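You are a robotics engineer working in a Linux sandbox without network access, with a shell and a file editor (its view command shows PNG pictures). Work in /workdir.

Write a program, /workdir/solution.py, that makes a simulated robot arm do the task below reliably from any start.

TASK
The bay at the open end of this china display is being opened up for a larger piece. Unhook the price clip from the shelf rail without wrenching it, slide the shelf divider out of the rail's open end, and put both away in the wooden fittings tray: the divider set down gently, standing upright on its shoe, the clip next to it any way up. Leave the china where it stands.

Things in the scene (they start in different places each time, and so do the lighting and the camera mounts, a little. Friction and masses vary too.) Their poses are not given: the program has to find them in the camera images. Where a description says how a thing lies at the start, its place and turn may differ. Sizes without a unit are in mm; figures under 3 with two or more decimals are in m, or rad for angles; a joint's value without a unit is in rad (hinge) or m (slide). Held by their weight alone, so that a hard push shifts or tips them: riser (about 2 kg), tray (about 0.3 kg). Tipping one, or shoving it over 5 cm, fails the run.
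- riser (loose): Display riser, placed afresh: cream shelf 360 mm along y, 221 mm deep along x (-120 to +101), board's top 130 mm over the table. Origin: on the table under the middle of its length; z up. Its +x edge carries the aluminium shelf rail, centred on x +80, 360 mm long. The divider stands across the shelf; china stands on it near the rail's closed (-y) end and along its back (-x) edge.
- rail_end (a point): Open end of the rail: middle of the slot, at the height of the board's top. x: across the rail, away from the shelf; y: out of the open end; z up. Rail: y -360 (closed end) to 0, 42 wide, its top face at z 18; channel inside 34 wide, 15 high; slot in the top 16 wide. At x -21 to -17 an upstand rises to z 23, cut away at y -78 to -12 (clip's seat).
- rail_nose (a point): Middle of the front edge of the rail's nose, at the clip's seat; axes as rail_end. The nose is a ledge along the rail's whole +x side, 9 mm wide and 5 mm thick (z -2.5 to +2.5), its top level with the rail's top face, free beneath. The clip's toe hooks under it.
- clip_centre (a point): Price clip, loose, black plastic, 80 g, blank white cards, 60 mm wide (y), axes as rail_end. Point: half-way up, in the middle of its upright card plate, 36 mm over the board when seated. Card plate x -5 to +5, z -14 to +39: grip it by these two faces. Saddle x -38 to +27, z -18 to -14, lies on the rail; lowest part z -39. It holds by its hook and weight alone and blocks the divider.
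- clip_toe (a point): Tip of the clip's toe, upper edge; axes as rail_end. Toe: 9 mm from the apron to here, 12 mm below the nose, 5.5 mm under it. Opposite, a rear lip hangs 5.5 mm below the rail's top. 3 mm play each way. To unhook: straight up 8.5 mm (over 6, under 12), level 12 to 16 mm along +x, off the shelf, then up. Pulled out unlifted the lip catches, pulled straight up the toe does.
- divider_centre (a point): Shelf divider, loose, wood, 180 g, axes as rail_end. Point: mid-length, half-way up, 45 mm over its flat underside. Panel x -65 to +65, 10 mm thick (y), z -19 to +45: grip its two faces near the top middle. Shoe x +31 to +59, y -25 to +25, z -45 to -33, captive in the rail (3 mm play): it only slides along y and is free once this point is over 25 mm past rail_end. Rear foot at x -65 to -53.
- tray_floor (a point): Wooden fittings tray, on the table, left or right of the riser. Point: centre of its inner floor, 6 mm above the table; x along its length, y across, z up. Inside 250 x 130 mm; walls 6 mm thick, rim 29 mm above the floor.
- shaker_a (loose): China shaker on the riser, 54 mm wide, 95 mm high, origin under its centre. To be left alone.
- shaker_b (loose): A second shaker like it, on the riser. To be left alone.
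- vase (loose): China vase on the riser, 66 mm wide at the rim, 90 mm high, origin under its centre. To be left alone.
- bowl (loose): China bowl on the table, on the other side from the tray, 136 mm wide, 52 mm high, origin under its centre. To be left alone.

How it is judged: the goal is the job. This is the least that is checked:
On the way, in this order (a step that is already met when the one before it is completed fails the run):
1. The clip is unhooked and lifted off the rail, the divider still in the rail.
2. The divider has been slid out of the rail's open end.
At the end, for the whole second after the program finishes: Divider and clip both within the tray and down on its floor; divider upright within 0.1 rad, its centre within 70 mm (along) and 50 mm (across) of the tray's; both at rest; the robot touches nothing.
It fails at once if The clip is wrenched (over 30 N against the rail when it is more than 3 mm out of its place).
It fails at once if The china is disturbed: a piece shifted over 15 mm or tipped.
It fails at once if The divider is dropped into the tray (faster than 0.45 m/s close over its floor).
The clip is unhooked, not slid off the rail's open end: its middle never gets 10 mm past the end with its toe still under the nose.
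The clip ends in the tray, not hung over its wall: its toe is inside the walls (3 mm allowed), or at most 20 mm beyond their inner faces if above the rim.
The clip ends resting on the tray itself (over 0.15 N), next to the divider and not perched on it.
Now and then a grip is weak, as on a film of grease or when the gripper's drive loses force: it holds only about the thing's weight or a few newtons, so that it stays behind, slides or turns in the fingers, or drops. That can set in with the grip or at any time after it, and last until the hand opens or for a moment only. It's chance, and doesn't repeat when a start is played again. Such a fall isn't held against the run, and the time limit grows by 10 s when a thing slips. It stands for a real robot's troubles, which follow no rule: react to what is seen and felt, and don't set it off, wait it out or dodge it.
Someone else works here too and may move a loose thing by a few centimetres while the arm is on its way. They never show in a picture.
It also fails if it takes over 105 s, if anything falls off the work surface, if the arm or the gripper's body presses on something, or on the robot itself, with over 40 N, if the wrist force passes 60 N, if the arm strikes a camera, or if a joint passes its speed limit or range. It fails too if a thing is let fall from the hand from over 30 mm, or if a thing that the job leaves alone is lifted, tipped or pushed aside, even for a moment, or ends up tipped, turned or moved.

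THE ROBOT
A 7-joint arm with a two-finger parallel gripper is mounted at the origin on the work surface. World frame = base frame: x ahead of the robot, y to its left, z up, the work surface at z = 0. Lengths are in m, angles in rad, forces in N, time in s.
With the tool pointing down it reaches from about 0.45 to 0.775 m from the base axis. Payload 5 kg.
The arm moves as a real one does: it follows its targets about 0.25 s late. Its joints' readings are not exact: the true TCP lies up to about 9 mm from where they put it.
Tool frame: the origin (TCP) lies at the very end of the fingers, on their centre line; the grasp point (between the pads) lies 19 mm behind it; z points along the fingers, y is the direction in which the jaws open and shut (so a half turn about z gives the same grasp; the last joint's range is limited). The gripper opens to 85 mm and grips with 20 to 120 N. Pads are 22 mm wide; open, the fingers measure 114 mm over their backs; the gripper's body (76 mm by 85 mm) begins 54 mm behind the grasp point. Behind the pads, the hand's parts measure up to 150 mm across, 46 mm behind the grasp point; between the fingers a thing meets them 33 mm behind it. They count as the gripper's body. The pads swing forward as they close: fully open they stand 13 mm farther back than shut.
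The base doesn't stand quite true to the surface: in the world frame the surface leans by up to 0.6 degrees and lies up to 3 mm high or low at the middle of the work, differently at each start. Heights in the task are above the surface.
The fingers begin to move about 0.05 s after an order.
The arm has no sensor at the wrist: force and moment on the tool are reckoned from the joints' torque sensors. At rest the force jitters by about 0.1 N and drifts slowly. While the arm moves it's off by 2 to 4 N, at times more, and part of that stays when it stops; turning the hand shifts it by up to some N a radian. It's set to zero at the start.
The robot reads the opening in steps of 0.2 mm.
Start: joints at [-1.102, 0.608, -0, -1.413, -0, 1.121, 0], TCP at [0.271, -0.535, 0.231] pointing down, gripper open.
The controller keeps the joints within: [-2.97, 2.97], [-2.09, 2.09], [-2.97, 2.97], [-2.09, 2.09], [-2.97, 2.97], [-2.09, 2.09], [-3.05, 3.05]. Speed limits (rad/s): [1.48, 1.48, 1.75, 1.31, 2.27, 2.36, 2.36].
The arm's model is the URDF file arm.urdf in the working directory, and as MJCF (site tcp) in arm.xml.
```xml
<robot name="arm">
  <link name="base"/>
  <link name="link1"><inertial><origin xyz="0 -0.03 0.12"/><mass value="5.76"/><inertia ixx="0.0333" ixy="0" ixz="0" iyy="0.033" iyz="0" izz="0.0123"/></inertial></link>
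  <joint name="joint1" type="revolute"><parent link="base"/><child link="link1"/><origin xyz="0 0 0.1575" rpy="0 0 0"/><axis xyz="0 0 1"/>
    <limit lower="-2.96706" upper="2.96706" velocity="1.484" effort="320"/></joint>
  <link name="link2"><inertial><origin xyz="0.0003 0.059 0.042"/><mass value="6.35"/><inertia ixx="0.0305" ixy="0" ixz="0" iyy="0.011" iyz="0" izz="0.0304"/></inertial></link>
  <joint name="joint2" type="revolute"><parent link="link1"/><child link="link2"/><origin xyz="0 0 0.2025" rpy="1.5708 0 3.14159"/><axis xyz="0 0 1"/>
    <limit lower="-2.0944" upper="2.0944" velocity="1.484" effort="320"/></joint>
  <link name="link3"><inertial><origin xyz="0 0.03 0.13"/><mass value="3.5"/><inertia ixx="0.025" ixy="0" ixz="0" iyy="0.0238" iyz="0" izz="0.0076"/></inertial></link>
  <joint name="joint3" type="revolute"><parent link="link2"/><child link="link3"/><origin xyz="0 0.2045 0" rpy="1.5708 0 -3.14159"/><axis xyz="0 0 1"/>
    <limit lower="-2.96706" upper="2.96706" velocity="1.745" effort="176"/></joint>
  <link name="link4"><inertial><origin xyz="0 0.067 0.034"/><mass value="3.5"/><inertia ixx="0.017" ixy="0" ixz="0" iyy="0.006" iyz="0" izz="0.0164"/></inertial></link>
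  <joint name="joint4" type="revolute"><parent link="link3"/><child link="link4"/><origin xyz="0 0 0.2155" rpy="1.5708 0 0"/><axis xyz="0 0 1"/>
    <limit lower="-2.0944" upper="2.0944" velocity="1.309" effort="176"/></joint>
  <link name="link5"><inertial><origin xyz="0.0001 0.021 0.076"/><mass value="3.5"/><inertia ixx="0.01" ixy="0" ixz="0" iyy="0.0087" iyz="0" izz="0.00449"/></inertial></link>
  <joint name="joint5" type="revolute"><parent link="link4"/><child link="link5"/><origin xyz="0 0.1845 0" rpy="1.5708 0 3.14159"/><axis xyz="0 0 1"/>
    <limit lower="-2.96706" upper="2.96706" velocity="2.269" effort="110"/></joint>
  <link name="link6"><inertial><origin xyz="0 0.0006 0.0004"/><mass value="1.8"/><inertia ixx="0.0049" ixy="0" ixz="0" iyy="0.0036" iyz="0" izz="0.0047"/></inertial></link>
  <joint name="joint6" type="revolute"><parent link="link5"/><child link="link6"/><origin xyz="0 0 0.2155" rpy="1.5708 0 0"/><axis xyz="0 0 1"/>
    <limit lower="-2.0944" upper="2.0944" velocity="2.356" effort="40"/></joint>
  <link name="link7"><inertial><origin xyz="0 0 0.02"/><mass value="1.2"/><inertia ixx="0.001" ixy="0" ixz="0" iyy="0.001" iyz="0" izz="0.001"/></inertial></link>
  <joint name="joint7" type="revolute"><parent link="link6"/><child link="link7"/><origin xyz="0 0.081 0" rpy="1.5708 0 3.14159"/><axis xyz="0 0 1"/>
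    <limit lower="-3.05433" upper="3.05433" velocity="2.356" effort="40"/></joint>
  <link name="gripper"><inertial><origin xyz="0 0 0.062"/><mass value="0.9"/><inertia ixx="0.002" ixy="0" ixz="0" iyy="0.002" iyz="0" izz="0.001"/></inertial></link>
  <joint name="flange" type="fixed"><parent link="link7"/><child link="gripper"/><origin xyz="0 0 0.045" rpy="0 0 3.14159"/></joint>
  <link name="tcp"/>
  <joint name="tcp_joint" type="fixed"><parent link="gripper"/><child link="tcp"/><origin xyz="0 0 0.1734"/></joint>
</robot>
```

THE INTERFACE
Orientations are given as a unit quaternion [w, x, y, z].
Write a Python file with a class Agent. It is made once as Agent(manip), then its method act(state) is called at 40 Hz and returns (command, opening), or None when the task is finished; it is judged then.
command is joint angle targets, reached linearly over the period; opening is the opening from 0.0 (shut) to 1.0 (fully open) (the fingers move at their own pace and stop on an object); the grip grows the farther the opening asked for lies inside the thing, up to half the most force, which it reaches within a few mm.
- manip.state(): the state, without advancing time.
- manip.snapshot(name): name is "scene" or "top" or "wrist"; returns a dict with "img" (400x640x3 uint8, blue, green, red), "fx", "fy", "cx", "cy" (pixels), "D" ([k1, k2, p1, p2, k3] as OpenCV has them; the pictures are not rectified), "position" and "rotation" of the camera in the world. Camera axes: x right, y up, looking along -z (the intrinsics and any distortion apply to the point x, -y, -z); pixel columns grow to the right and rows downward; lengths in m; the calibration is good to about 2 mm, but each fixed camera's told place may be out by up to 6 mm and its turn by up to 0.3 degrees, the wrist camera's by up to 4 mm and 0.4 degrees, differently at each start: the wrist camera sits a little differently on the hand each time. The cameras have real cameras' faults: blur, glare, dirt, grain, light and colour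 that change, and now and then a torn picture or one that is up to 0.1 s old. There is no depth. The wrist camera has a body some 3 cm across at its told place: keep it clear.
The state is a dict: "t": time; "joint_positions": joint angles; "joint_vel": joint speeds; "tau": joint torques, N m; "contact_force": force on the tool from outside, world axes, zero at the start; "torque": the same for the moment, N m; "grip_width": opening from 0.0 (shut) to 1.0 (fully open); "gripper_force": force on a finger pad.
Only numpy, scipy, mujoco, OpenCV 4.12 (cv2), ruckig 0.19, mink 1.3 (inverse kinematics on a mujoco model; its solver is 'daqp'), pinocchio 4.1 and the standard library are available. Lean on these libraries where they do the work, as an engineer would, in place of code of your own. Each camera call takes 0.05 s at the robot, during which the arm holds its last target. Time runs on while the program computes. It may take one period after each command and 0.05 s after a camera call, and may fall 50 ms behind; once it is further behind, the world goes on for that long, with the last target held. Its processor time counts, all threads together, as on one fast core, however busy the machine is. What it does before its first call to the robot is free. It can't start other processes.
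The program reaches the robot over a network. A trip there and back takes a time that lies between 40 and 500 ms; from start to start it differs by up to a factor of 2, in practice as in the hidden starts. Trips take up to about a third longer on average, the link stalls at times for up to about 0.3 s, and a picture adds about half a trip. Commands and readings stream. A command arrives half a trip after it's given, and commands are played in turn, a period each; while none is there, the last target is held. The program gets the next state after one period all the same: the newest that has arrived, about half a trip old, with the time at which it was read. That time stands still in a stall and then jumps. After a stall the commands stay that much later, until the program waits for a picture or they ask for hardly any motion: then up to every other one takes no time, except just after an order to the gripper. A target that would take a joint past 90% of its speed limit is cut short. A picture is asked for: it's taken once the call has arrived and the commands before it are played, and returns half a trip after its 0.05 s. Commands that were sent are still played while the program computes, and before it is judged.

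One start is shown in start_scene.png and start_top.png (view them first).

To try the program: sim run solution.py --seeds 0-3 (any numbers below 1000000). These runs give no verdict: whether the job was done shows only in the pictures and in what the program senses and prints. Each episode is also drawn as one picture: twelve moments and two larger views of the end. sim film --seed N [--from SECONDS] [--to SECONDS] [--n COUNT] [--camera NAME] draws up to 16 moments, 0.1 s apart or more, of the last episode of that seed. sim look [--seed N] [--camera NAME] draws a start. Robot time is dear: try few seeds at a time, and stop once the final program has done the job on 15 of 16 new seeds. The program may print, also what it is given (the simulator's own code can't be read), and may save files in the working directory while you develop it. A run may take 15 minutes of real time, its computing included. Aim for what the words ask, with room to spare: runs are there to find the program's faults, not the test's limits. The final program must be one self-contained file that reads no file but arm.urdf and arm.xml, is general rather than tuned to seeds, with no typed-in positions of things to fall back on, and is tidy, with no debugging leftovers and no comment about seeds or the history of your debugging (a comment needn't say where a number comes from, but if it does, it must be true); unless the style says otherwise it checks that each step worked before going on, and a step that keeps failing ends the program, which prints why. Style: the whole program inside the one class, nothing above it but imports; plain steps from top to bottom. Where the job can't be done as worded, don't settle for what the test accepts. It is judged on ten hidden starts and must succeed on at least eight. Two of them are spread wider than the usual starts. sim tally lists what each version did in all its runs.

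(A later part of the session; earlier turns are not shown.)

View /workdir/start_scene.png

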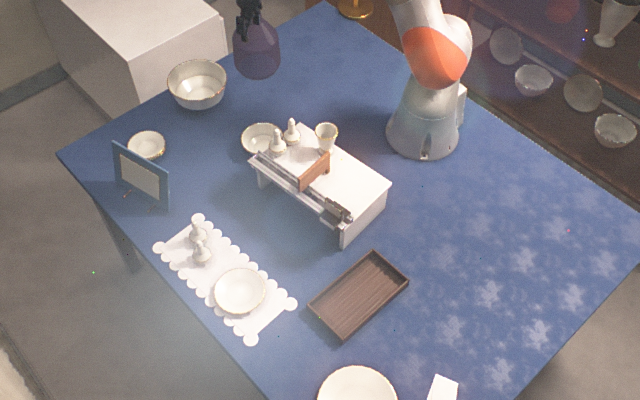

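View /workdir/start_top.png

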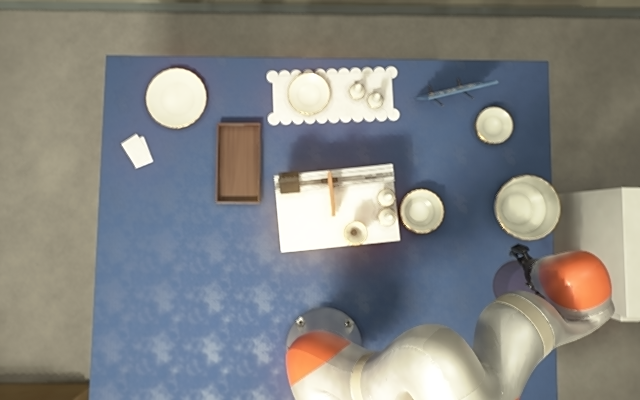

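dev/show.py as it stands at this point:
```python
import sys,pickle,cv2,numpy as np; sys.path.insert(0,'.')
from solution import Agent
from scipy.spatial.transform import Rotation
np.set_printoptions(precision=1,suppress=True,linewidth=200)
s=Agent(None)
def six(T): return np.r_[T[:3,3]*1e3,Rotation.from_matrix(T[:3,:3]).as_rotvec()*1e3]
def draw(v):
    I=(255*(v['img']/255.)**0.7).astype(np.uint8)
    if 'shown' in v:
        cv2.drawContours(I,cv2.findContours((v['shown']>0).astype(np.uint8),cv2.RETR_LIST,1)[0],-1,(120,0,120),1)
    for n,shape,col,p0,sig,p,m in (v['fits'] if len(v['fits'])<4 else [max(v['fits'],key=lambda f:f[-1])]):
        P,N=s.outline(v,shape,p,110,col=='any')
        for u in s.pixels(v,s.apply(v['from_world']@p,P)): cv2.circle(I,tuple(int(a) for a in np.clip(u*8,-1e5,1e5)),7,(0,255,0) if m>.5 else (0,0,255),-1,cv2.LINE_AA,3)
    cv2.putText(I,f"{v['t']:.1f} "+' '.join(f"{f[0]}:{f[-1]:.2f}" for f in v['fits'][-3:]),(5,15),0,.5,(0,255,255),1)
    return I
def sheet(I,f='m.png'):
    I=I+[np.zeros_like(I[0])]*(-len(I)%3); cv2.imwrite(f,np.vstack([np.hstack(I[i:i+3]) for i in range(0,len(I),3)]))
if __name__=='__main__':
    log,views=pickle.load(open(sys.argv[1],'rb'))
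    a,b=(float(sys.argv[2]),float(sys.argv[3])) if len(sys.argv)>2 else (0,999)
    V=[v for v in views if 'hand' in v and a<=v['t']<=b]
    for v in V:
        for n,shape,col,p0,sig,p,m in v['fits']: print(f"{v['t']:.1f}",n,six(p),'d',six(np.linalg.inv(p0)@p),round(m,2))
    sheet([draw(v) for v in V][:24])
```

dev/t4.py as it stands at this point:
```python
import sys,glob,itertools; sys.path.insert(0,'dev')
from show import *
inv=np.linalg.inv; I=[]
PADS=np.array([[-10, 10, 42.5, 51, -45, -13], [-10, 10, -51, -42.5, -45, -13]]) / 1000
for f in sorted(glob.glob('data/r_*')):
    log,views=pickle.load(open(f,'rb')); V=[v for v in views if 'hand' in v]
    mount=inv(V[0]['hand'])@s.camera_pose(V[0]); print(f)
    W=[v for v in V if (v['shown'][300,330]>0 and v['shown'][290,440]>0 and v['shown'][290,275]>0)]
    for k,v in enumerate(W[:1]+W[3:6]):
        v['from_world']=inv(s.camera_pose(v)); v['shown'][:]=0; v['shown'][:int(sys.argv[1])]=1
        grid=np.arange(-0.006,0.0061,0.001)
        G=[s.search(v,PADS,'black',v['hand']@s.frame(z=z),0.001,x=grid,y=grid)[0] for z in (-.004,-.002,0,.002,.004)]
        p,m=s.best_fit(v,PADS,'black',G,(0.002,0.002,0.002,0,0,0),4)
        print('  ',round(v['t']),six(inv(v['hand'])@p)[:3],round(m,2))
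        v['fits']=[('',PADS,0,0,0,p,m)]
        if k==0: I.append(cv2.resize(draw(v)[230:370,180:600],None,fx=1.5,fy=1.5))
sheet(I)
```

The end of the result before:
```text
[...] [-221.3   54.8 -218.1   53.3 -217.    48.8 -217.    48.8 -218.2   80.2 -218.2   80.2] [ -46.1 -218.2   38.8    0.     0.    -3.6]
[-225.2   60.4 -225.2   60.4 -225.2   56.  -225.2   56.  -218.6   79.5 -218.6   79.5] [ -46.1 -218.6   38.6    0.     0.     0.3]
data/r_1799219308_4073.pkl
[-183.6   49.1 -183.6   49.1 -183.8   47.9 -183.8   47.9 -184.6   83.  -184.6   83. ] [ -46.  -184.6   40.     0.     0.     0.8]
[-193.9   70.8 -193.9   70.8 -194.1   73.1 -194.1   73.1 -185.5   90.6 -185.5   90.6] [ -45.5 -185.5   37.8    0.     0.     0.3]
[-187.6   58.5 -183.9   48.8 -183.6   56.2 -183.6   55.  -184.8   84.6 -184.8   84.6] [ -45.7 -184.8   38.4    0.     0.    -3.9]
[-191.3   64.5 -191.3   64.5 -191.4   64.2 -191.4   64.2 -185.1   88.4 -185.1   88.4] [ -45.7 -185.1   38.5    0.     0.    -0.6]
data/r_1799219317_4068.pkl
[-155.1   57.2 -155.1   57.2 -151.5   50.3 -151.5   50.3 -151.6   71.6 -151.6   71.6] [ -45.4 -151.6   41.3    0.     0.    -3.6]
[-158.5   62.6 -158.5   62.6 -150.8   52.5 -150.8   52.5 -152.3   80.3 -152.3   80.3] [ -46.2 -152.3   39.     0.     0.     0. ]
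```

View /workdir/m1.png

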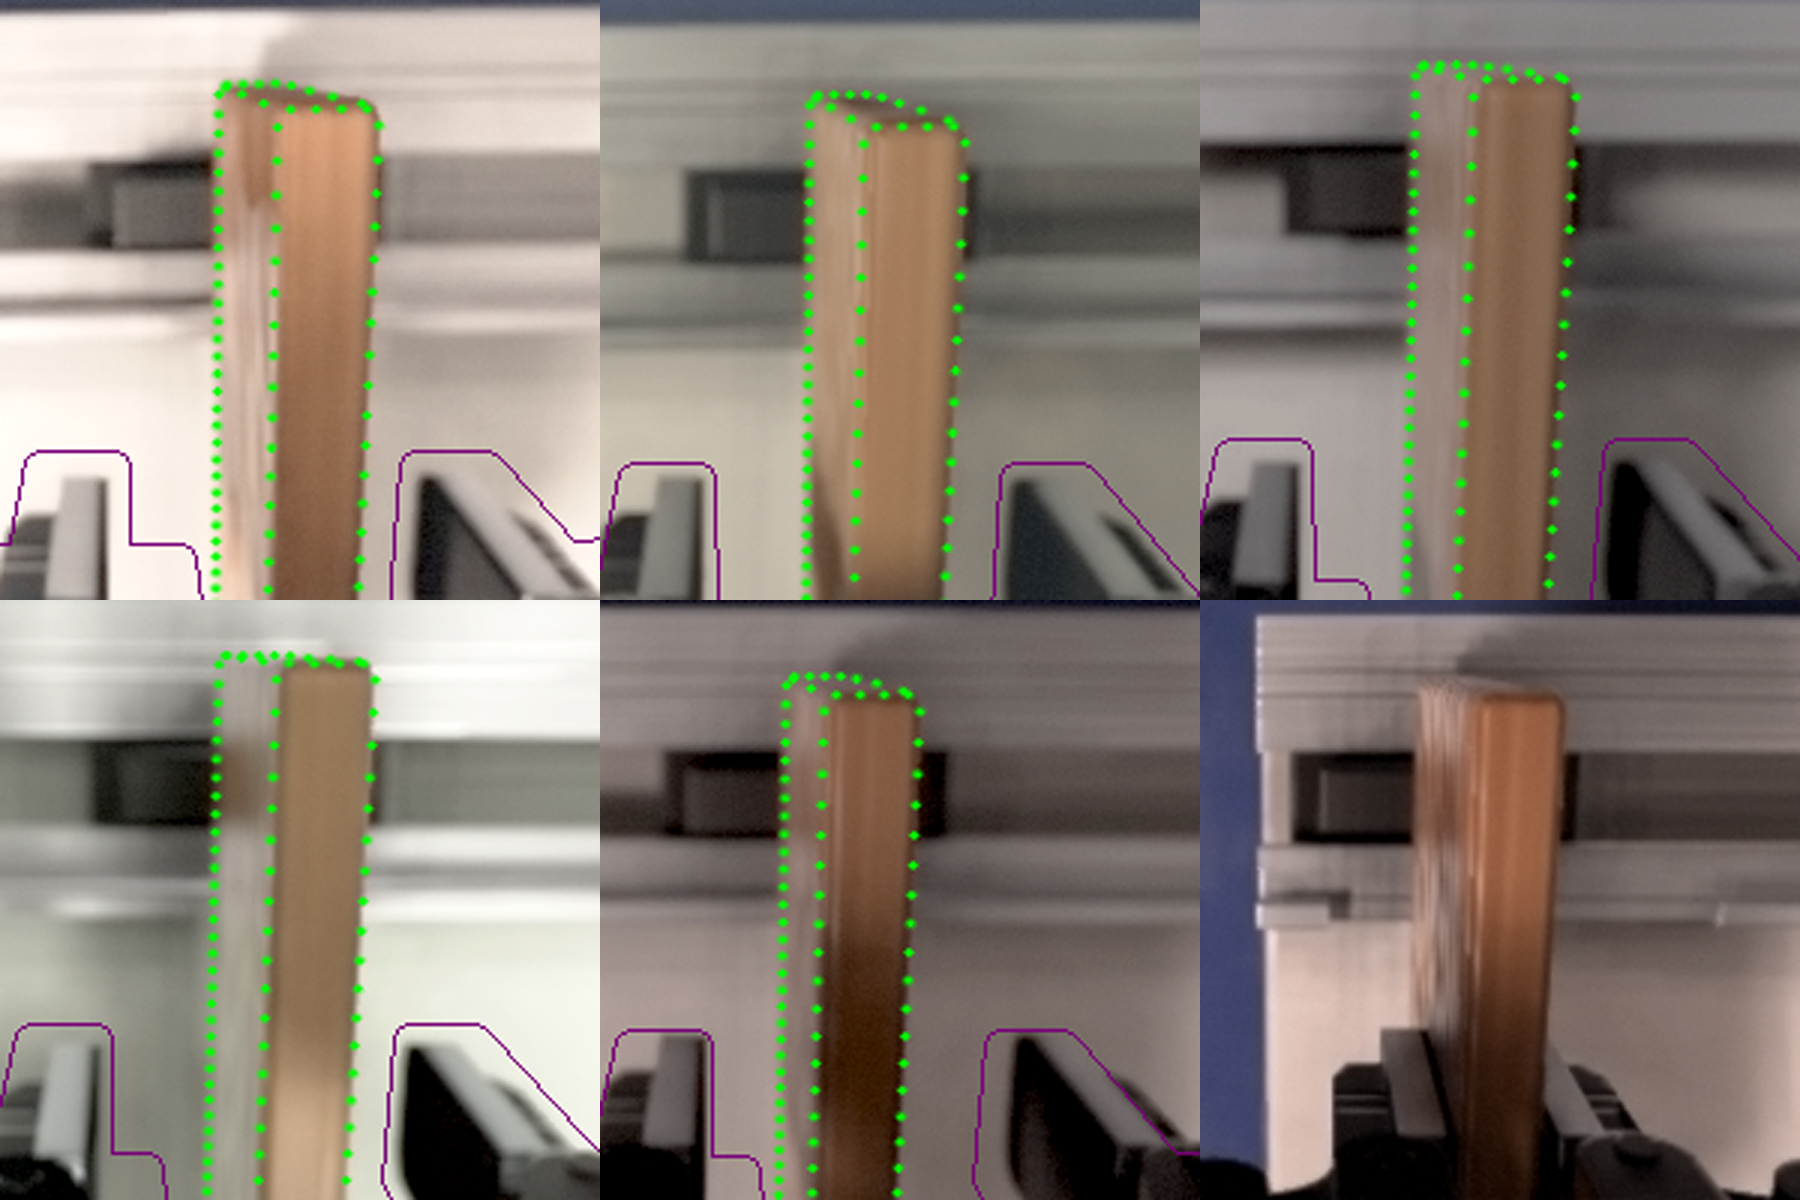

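```bash
cd /workdir; cat > dev/t4.py <<'E'
import sys,glob,itertools; sys.path.insert(0,'dev')
from show import *
inv=np.linalg.inv; I=[]
def pads(h,t,z): return np.array([[-h, h, 42.5, t, z, -13], [-h, h, -t, -42.5, z, -13]]) / 1000
VAR=[(pads(10.5,43.5,-50),'black'),(pads(10.5,43.5,-50),'any'),(pads(10.5,51,-50),'any'),(pads(10.5,51,-50),'black')]
for f in sorted(glob.glob('data/r_*'))[:]:
    if f[-14:-9] in ('18692','18452'): continue
    log,views=pickle.load(open(f,'rb')); V=[v for v in views if 'shown' in v]; print(f)
    W=[v for v in V if (v['shown'][300,330]>0 and v['shown'][290,440]>0 and v['shown'][290,275]>0)]
    for k,v in enumerate(W[:1]+W[4:8]):
      v['from_world']=inv(s.camera_pose(v)); v['shown'][:]=0; v['shown'][:335]=1; o=''
      for j,(PADS,col) in enumerate(VAR):
        grid=np.arange(-0.005,0.0051,0.0005)
        G=[s.search(v,PADS,col,v['hand']@s.frame(z=z),0.0007,x=grid,y=grid)[0] for z in (-.004,-.002,0,.002,.004)]
        p,m=s.best_fit(v,PADS,col,G,(0.001,0.001,0.001,0,0,0),3)
        o+='  %5.1f %5.1f %5.1f %.2f |'%(*six(inv(v['hand'])@p)[:3],m)
        if j==int(sys.argv[1]):
            v['fits']=[('',PADS,col,0,0,p,1)]
            if k<2: im=draw(v); I.append(cv2.resize(np.hstack([im[240:360,195:295],im[240:360,455:568]]),None,fx=3,fy=3))
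      print(o)
sheet(I)
E
python dev/t4.py 1
```

View /workdir/m.png

```text
data/r_1799217906_4144.pkl
   -2.2   1.2  -1.9 0.83 |   -2.2   1.4  -1.6 0.70 |   -3.6   1.1  -1.3 0.62 |   -2.7   1.0  -1.6 0.57 |
   -2.2   1.2  -2.0 0.76 |   -2.3   1.4  -1.6 0.68 |   -3.1   1.3  -1.4 0.65 |   -2.8   1.0  -2.0 0.44 |
data/r_1799218542_4101.pkl
   -1.8  -2.9  -1.8 0.83 |   -1.9  -2.7  -1.5 0.67 |   -3.6  -2.5  -1.2 0.54 |   -1.9  -3.1  -2.4 0.59 |
   -1.8  -2.9  -1.9 0.87 |   -1.8  -2.6  -1.2 0.71 |   -0.7  -3.2  -2.7 0.57 |   -1.8  -3.1  -2.2 0.56 |
   -1.6  -2.9  -2.7 0.82 |   -1.8  -2.6  -2.3 0.75 |   -2.1  -2.4  -1.6 0.62 |   -2.0  -3.2  -3.7 0.59 |
   -1.7  -3.0  -3.0 0.77 |   -1.9  -2.5  -0.9 0.69 |   -2.5  -2.5  -0.7 0.58 |   -1.2  -3.7  -3.5 0.54 |
data/r_1799218569_4051.pkl
   -3.4   0.3  -0.8 0.92 |   -3.2   0.3  -0.5 0.77 |   -2.8  -0.3  -2.4 0.51 |   -3.8   0.3  -1.6 0.62 |
   -3.2   0.3  -1.9 0.89 |   -2.9   0.3  -1.5 0.77 |   -2.5   0.1  -2.3 0.60 |   -3.8   0.1  -2.4 0.66 |
   -3.4   0.4  -0.3 0.91 |   -3.1   0.3  -0.7 0.73 |   -3.9   0.4   0.1 0.58 |   -3.8   0.3  -0.5 0.60 |
data/r_1799219153_4342.pkl
   -1.5  -1.8  -2.6 0.84 |   -1.3  -1.5  -1.6 0.69 |   -1.8  -1.3  -1.1 0.55 |   -2.0  -1.9  -2.7 0.54 |
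   -1.3  -1.9  -2.8 0.64 |   -0.9  -1.4  -1.6 0.68 |   -2.5  -1.3  -0.9 0.65 |   -1.8  -1.9  -2.4 0.50 |
   -1.8  -1.9  -3.3 0.69 |   -1.4  -1.8   2.6 0.55 |   -1.9  -0.9  -3.0 0.59 |   -0.8  -2.6   0.6 0.33 |
   -1.5  -1.9  -2.5 0.84 |   -1.6  -1.5  -1.5 0.81 |   -2.5  -1.3  -1.1 0.69 |   -1.8  -1.9  -2.4 0.59 |
   -1.7  -1.8  -2.1 0.87 |   -1.6  -1.5  -1.5 0.86 |   -1.7  -1.3  -2.1 0.63 |   -2.1  -1.8  -2.6 0.61 |
data/r_1799219301_4048.pkl
   -0.1   0.1  -2.1 0.83 |    0.0   0.0  -2.3 0.64 |   -1.8   0.5  -1.3 0.52 |   -0.4  -0.0  -2.3 0.59 |
   -0.2  -0.1  -3.7 0.80 |    0.4  -0.2  -4.0 0.74 |    0.6  -0.3  -4.2 0.58 |   -6.2   5.1   6.2 0.56 |
    0.0  -0.1  -2.7 0.94 |    0.1  -0.1  -2.4 0.73 |   -0.1  -0.3  -2.8 0.60 |   -0.5  -0.3  -3.0 0.58 |
data/r_1799219308_4073.pkl
    0.3  -0.1   1.9 0.82 |    0.5  -0.1   1.9 0.72 |    1.1  -0.5   0.8 0.73 |    0.6  -0.3   1.4 0.58 |
    0.2  -0.2   0.9 0.79 |    0.7  -0.2   0.9 0.64 |    1.4  -0.7  -0.8 0.63 |    1.1  -0.3   0.3 0.52 |
    0.5  -0.1   2.0 0.75 |    0.7  -0.0   2.3 0.65 |    1.1  -0.9  -3.6 0.53 |    0.9  -1.3  -0.5 0.54 |
data/r_1799219317_4068.pkl
    2.2   0.7   0.4 0.78 |    2.2   0.9   0.7 0.61 |    0.8   1.1   1.0 0.55 |    1.9   0.5  -0.5 0.54 |
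    2.1   0.7  -1.4 0.70 |    1.7   1.2  -0.4 0.68 |    1.7   0.9  -1.3 0.54 |    1.5   0.8  -1.2 0.55 |
    2.0   0.8   0.5 0.77 |    2.3   0.8   0.3 0.74 |    2.9   0.4  -0.5 0.65 |    1.3   1.0   0.4 0.60 |
```

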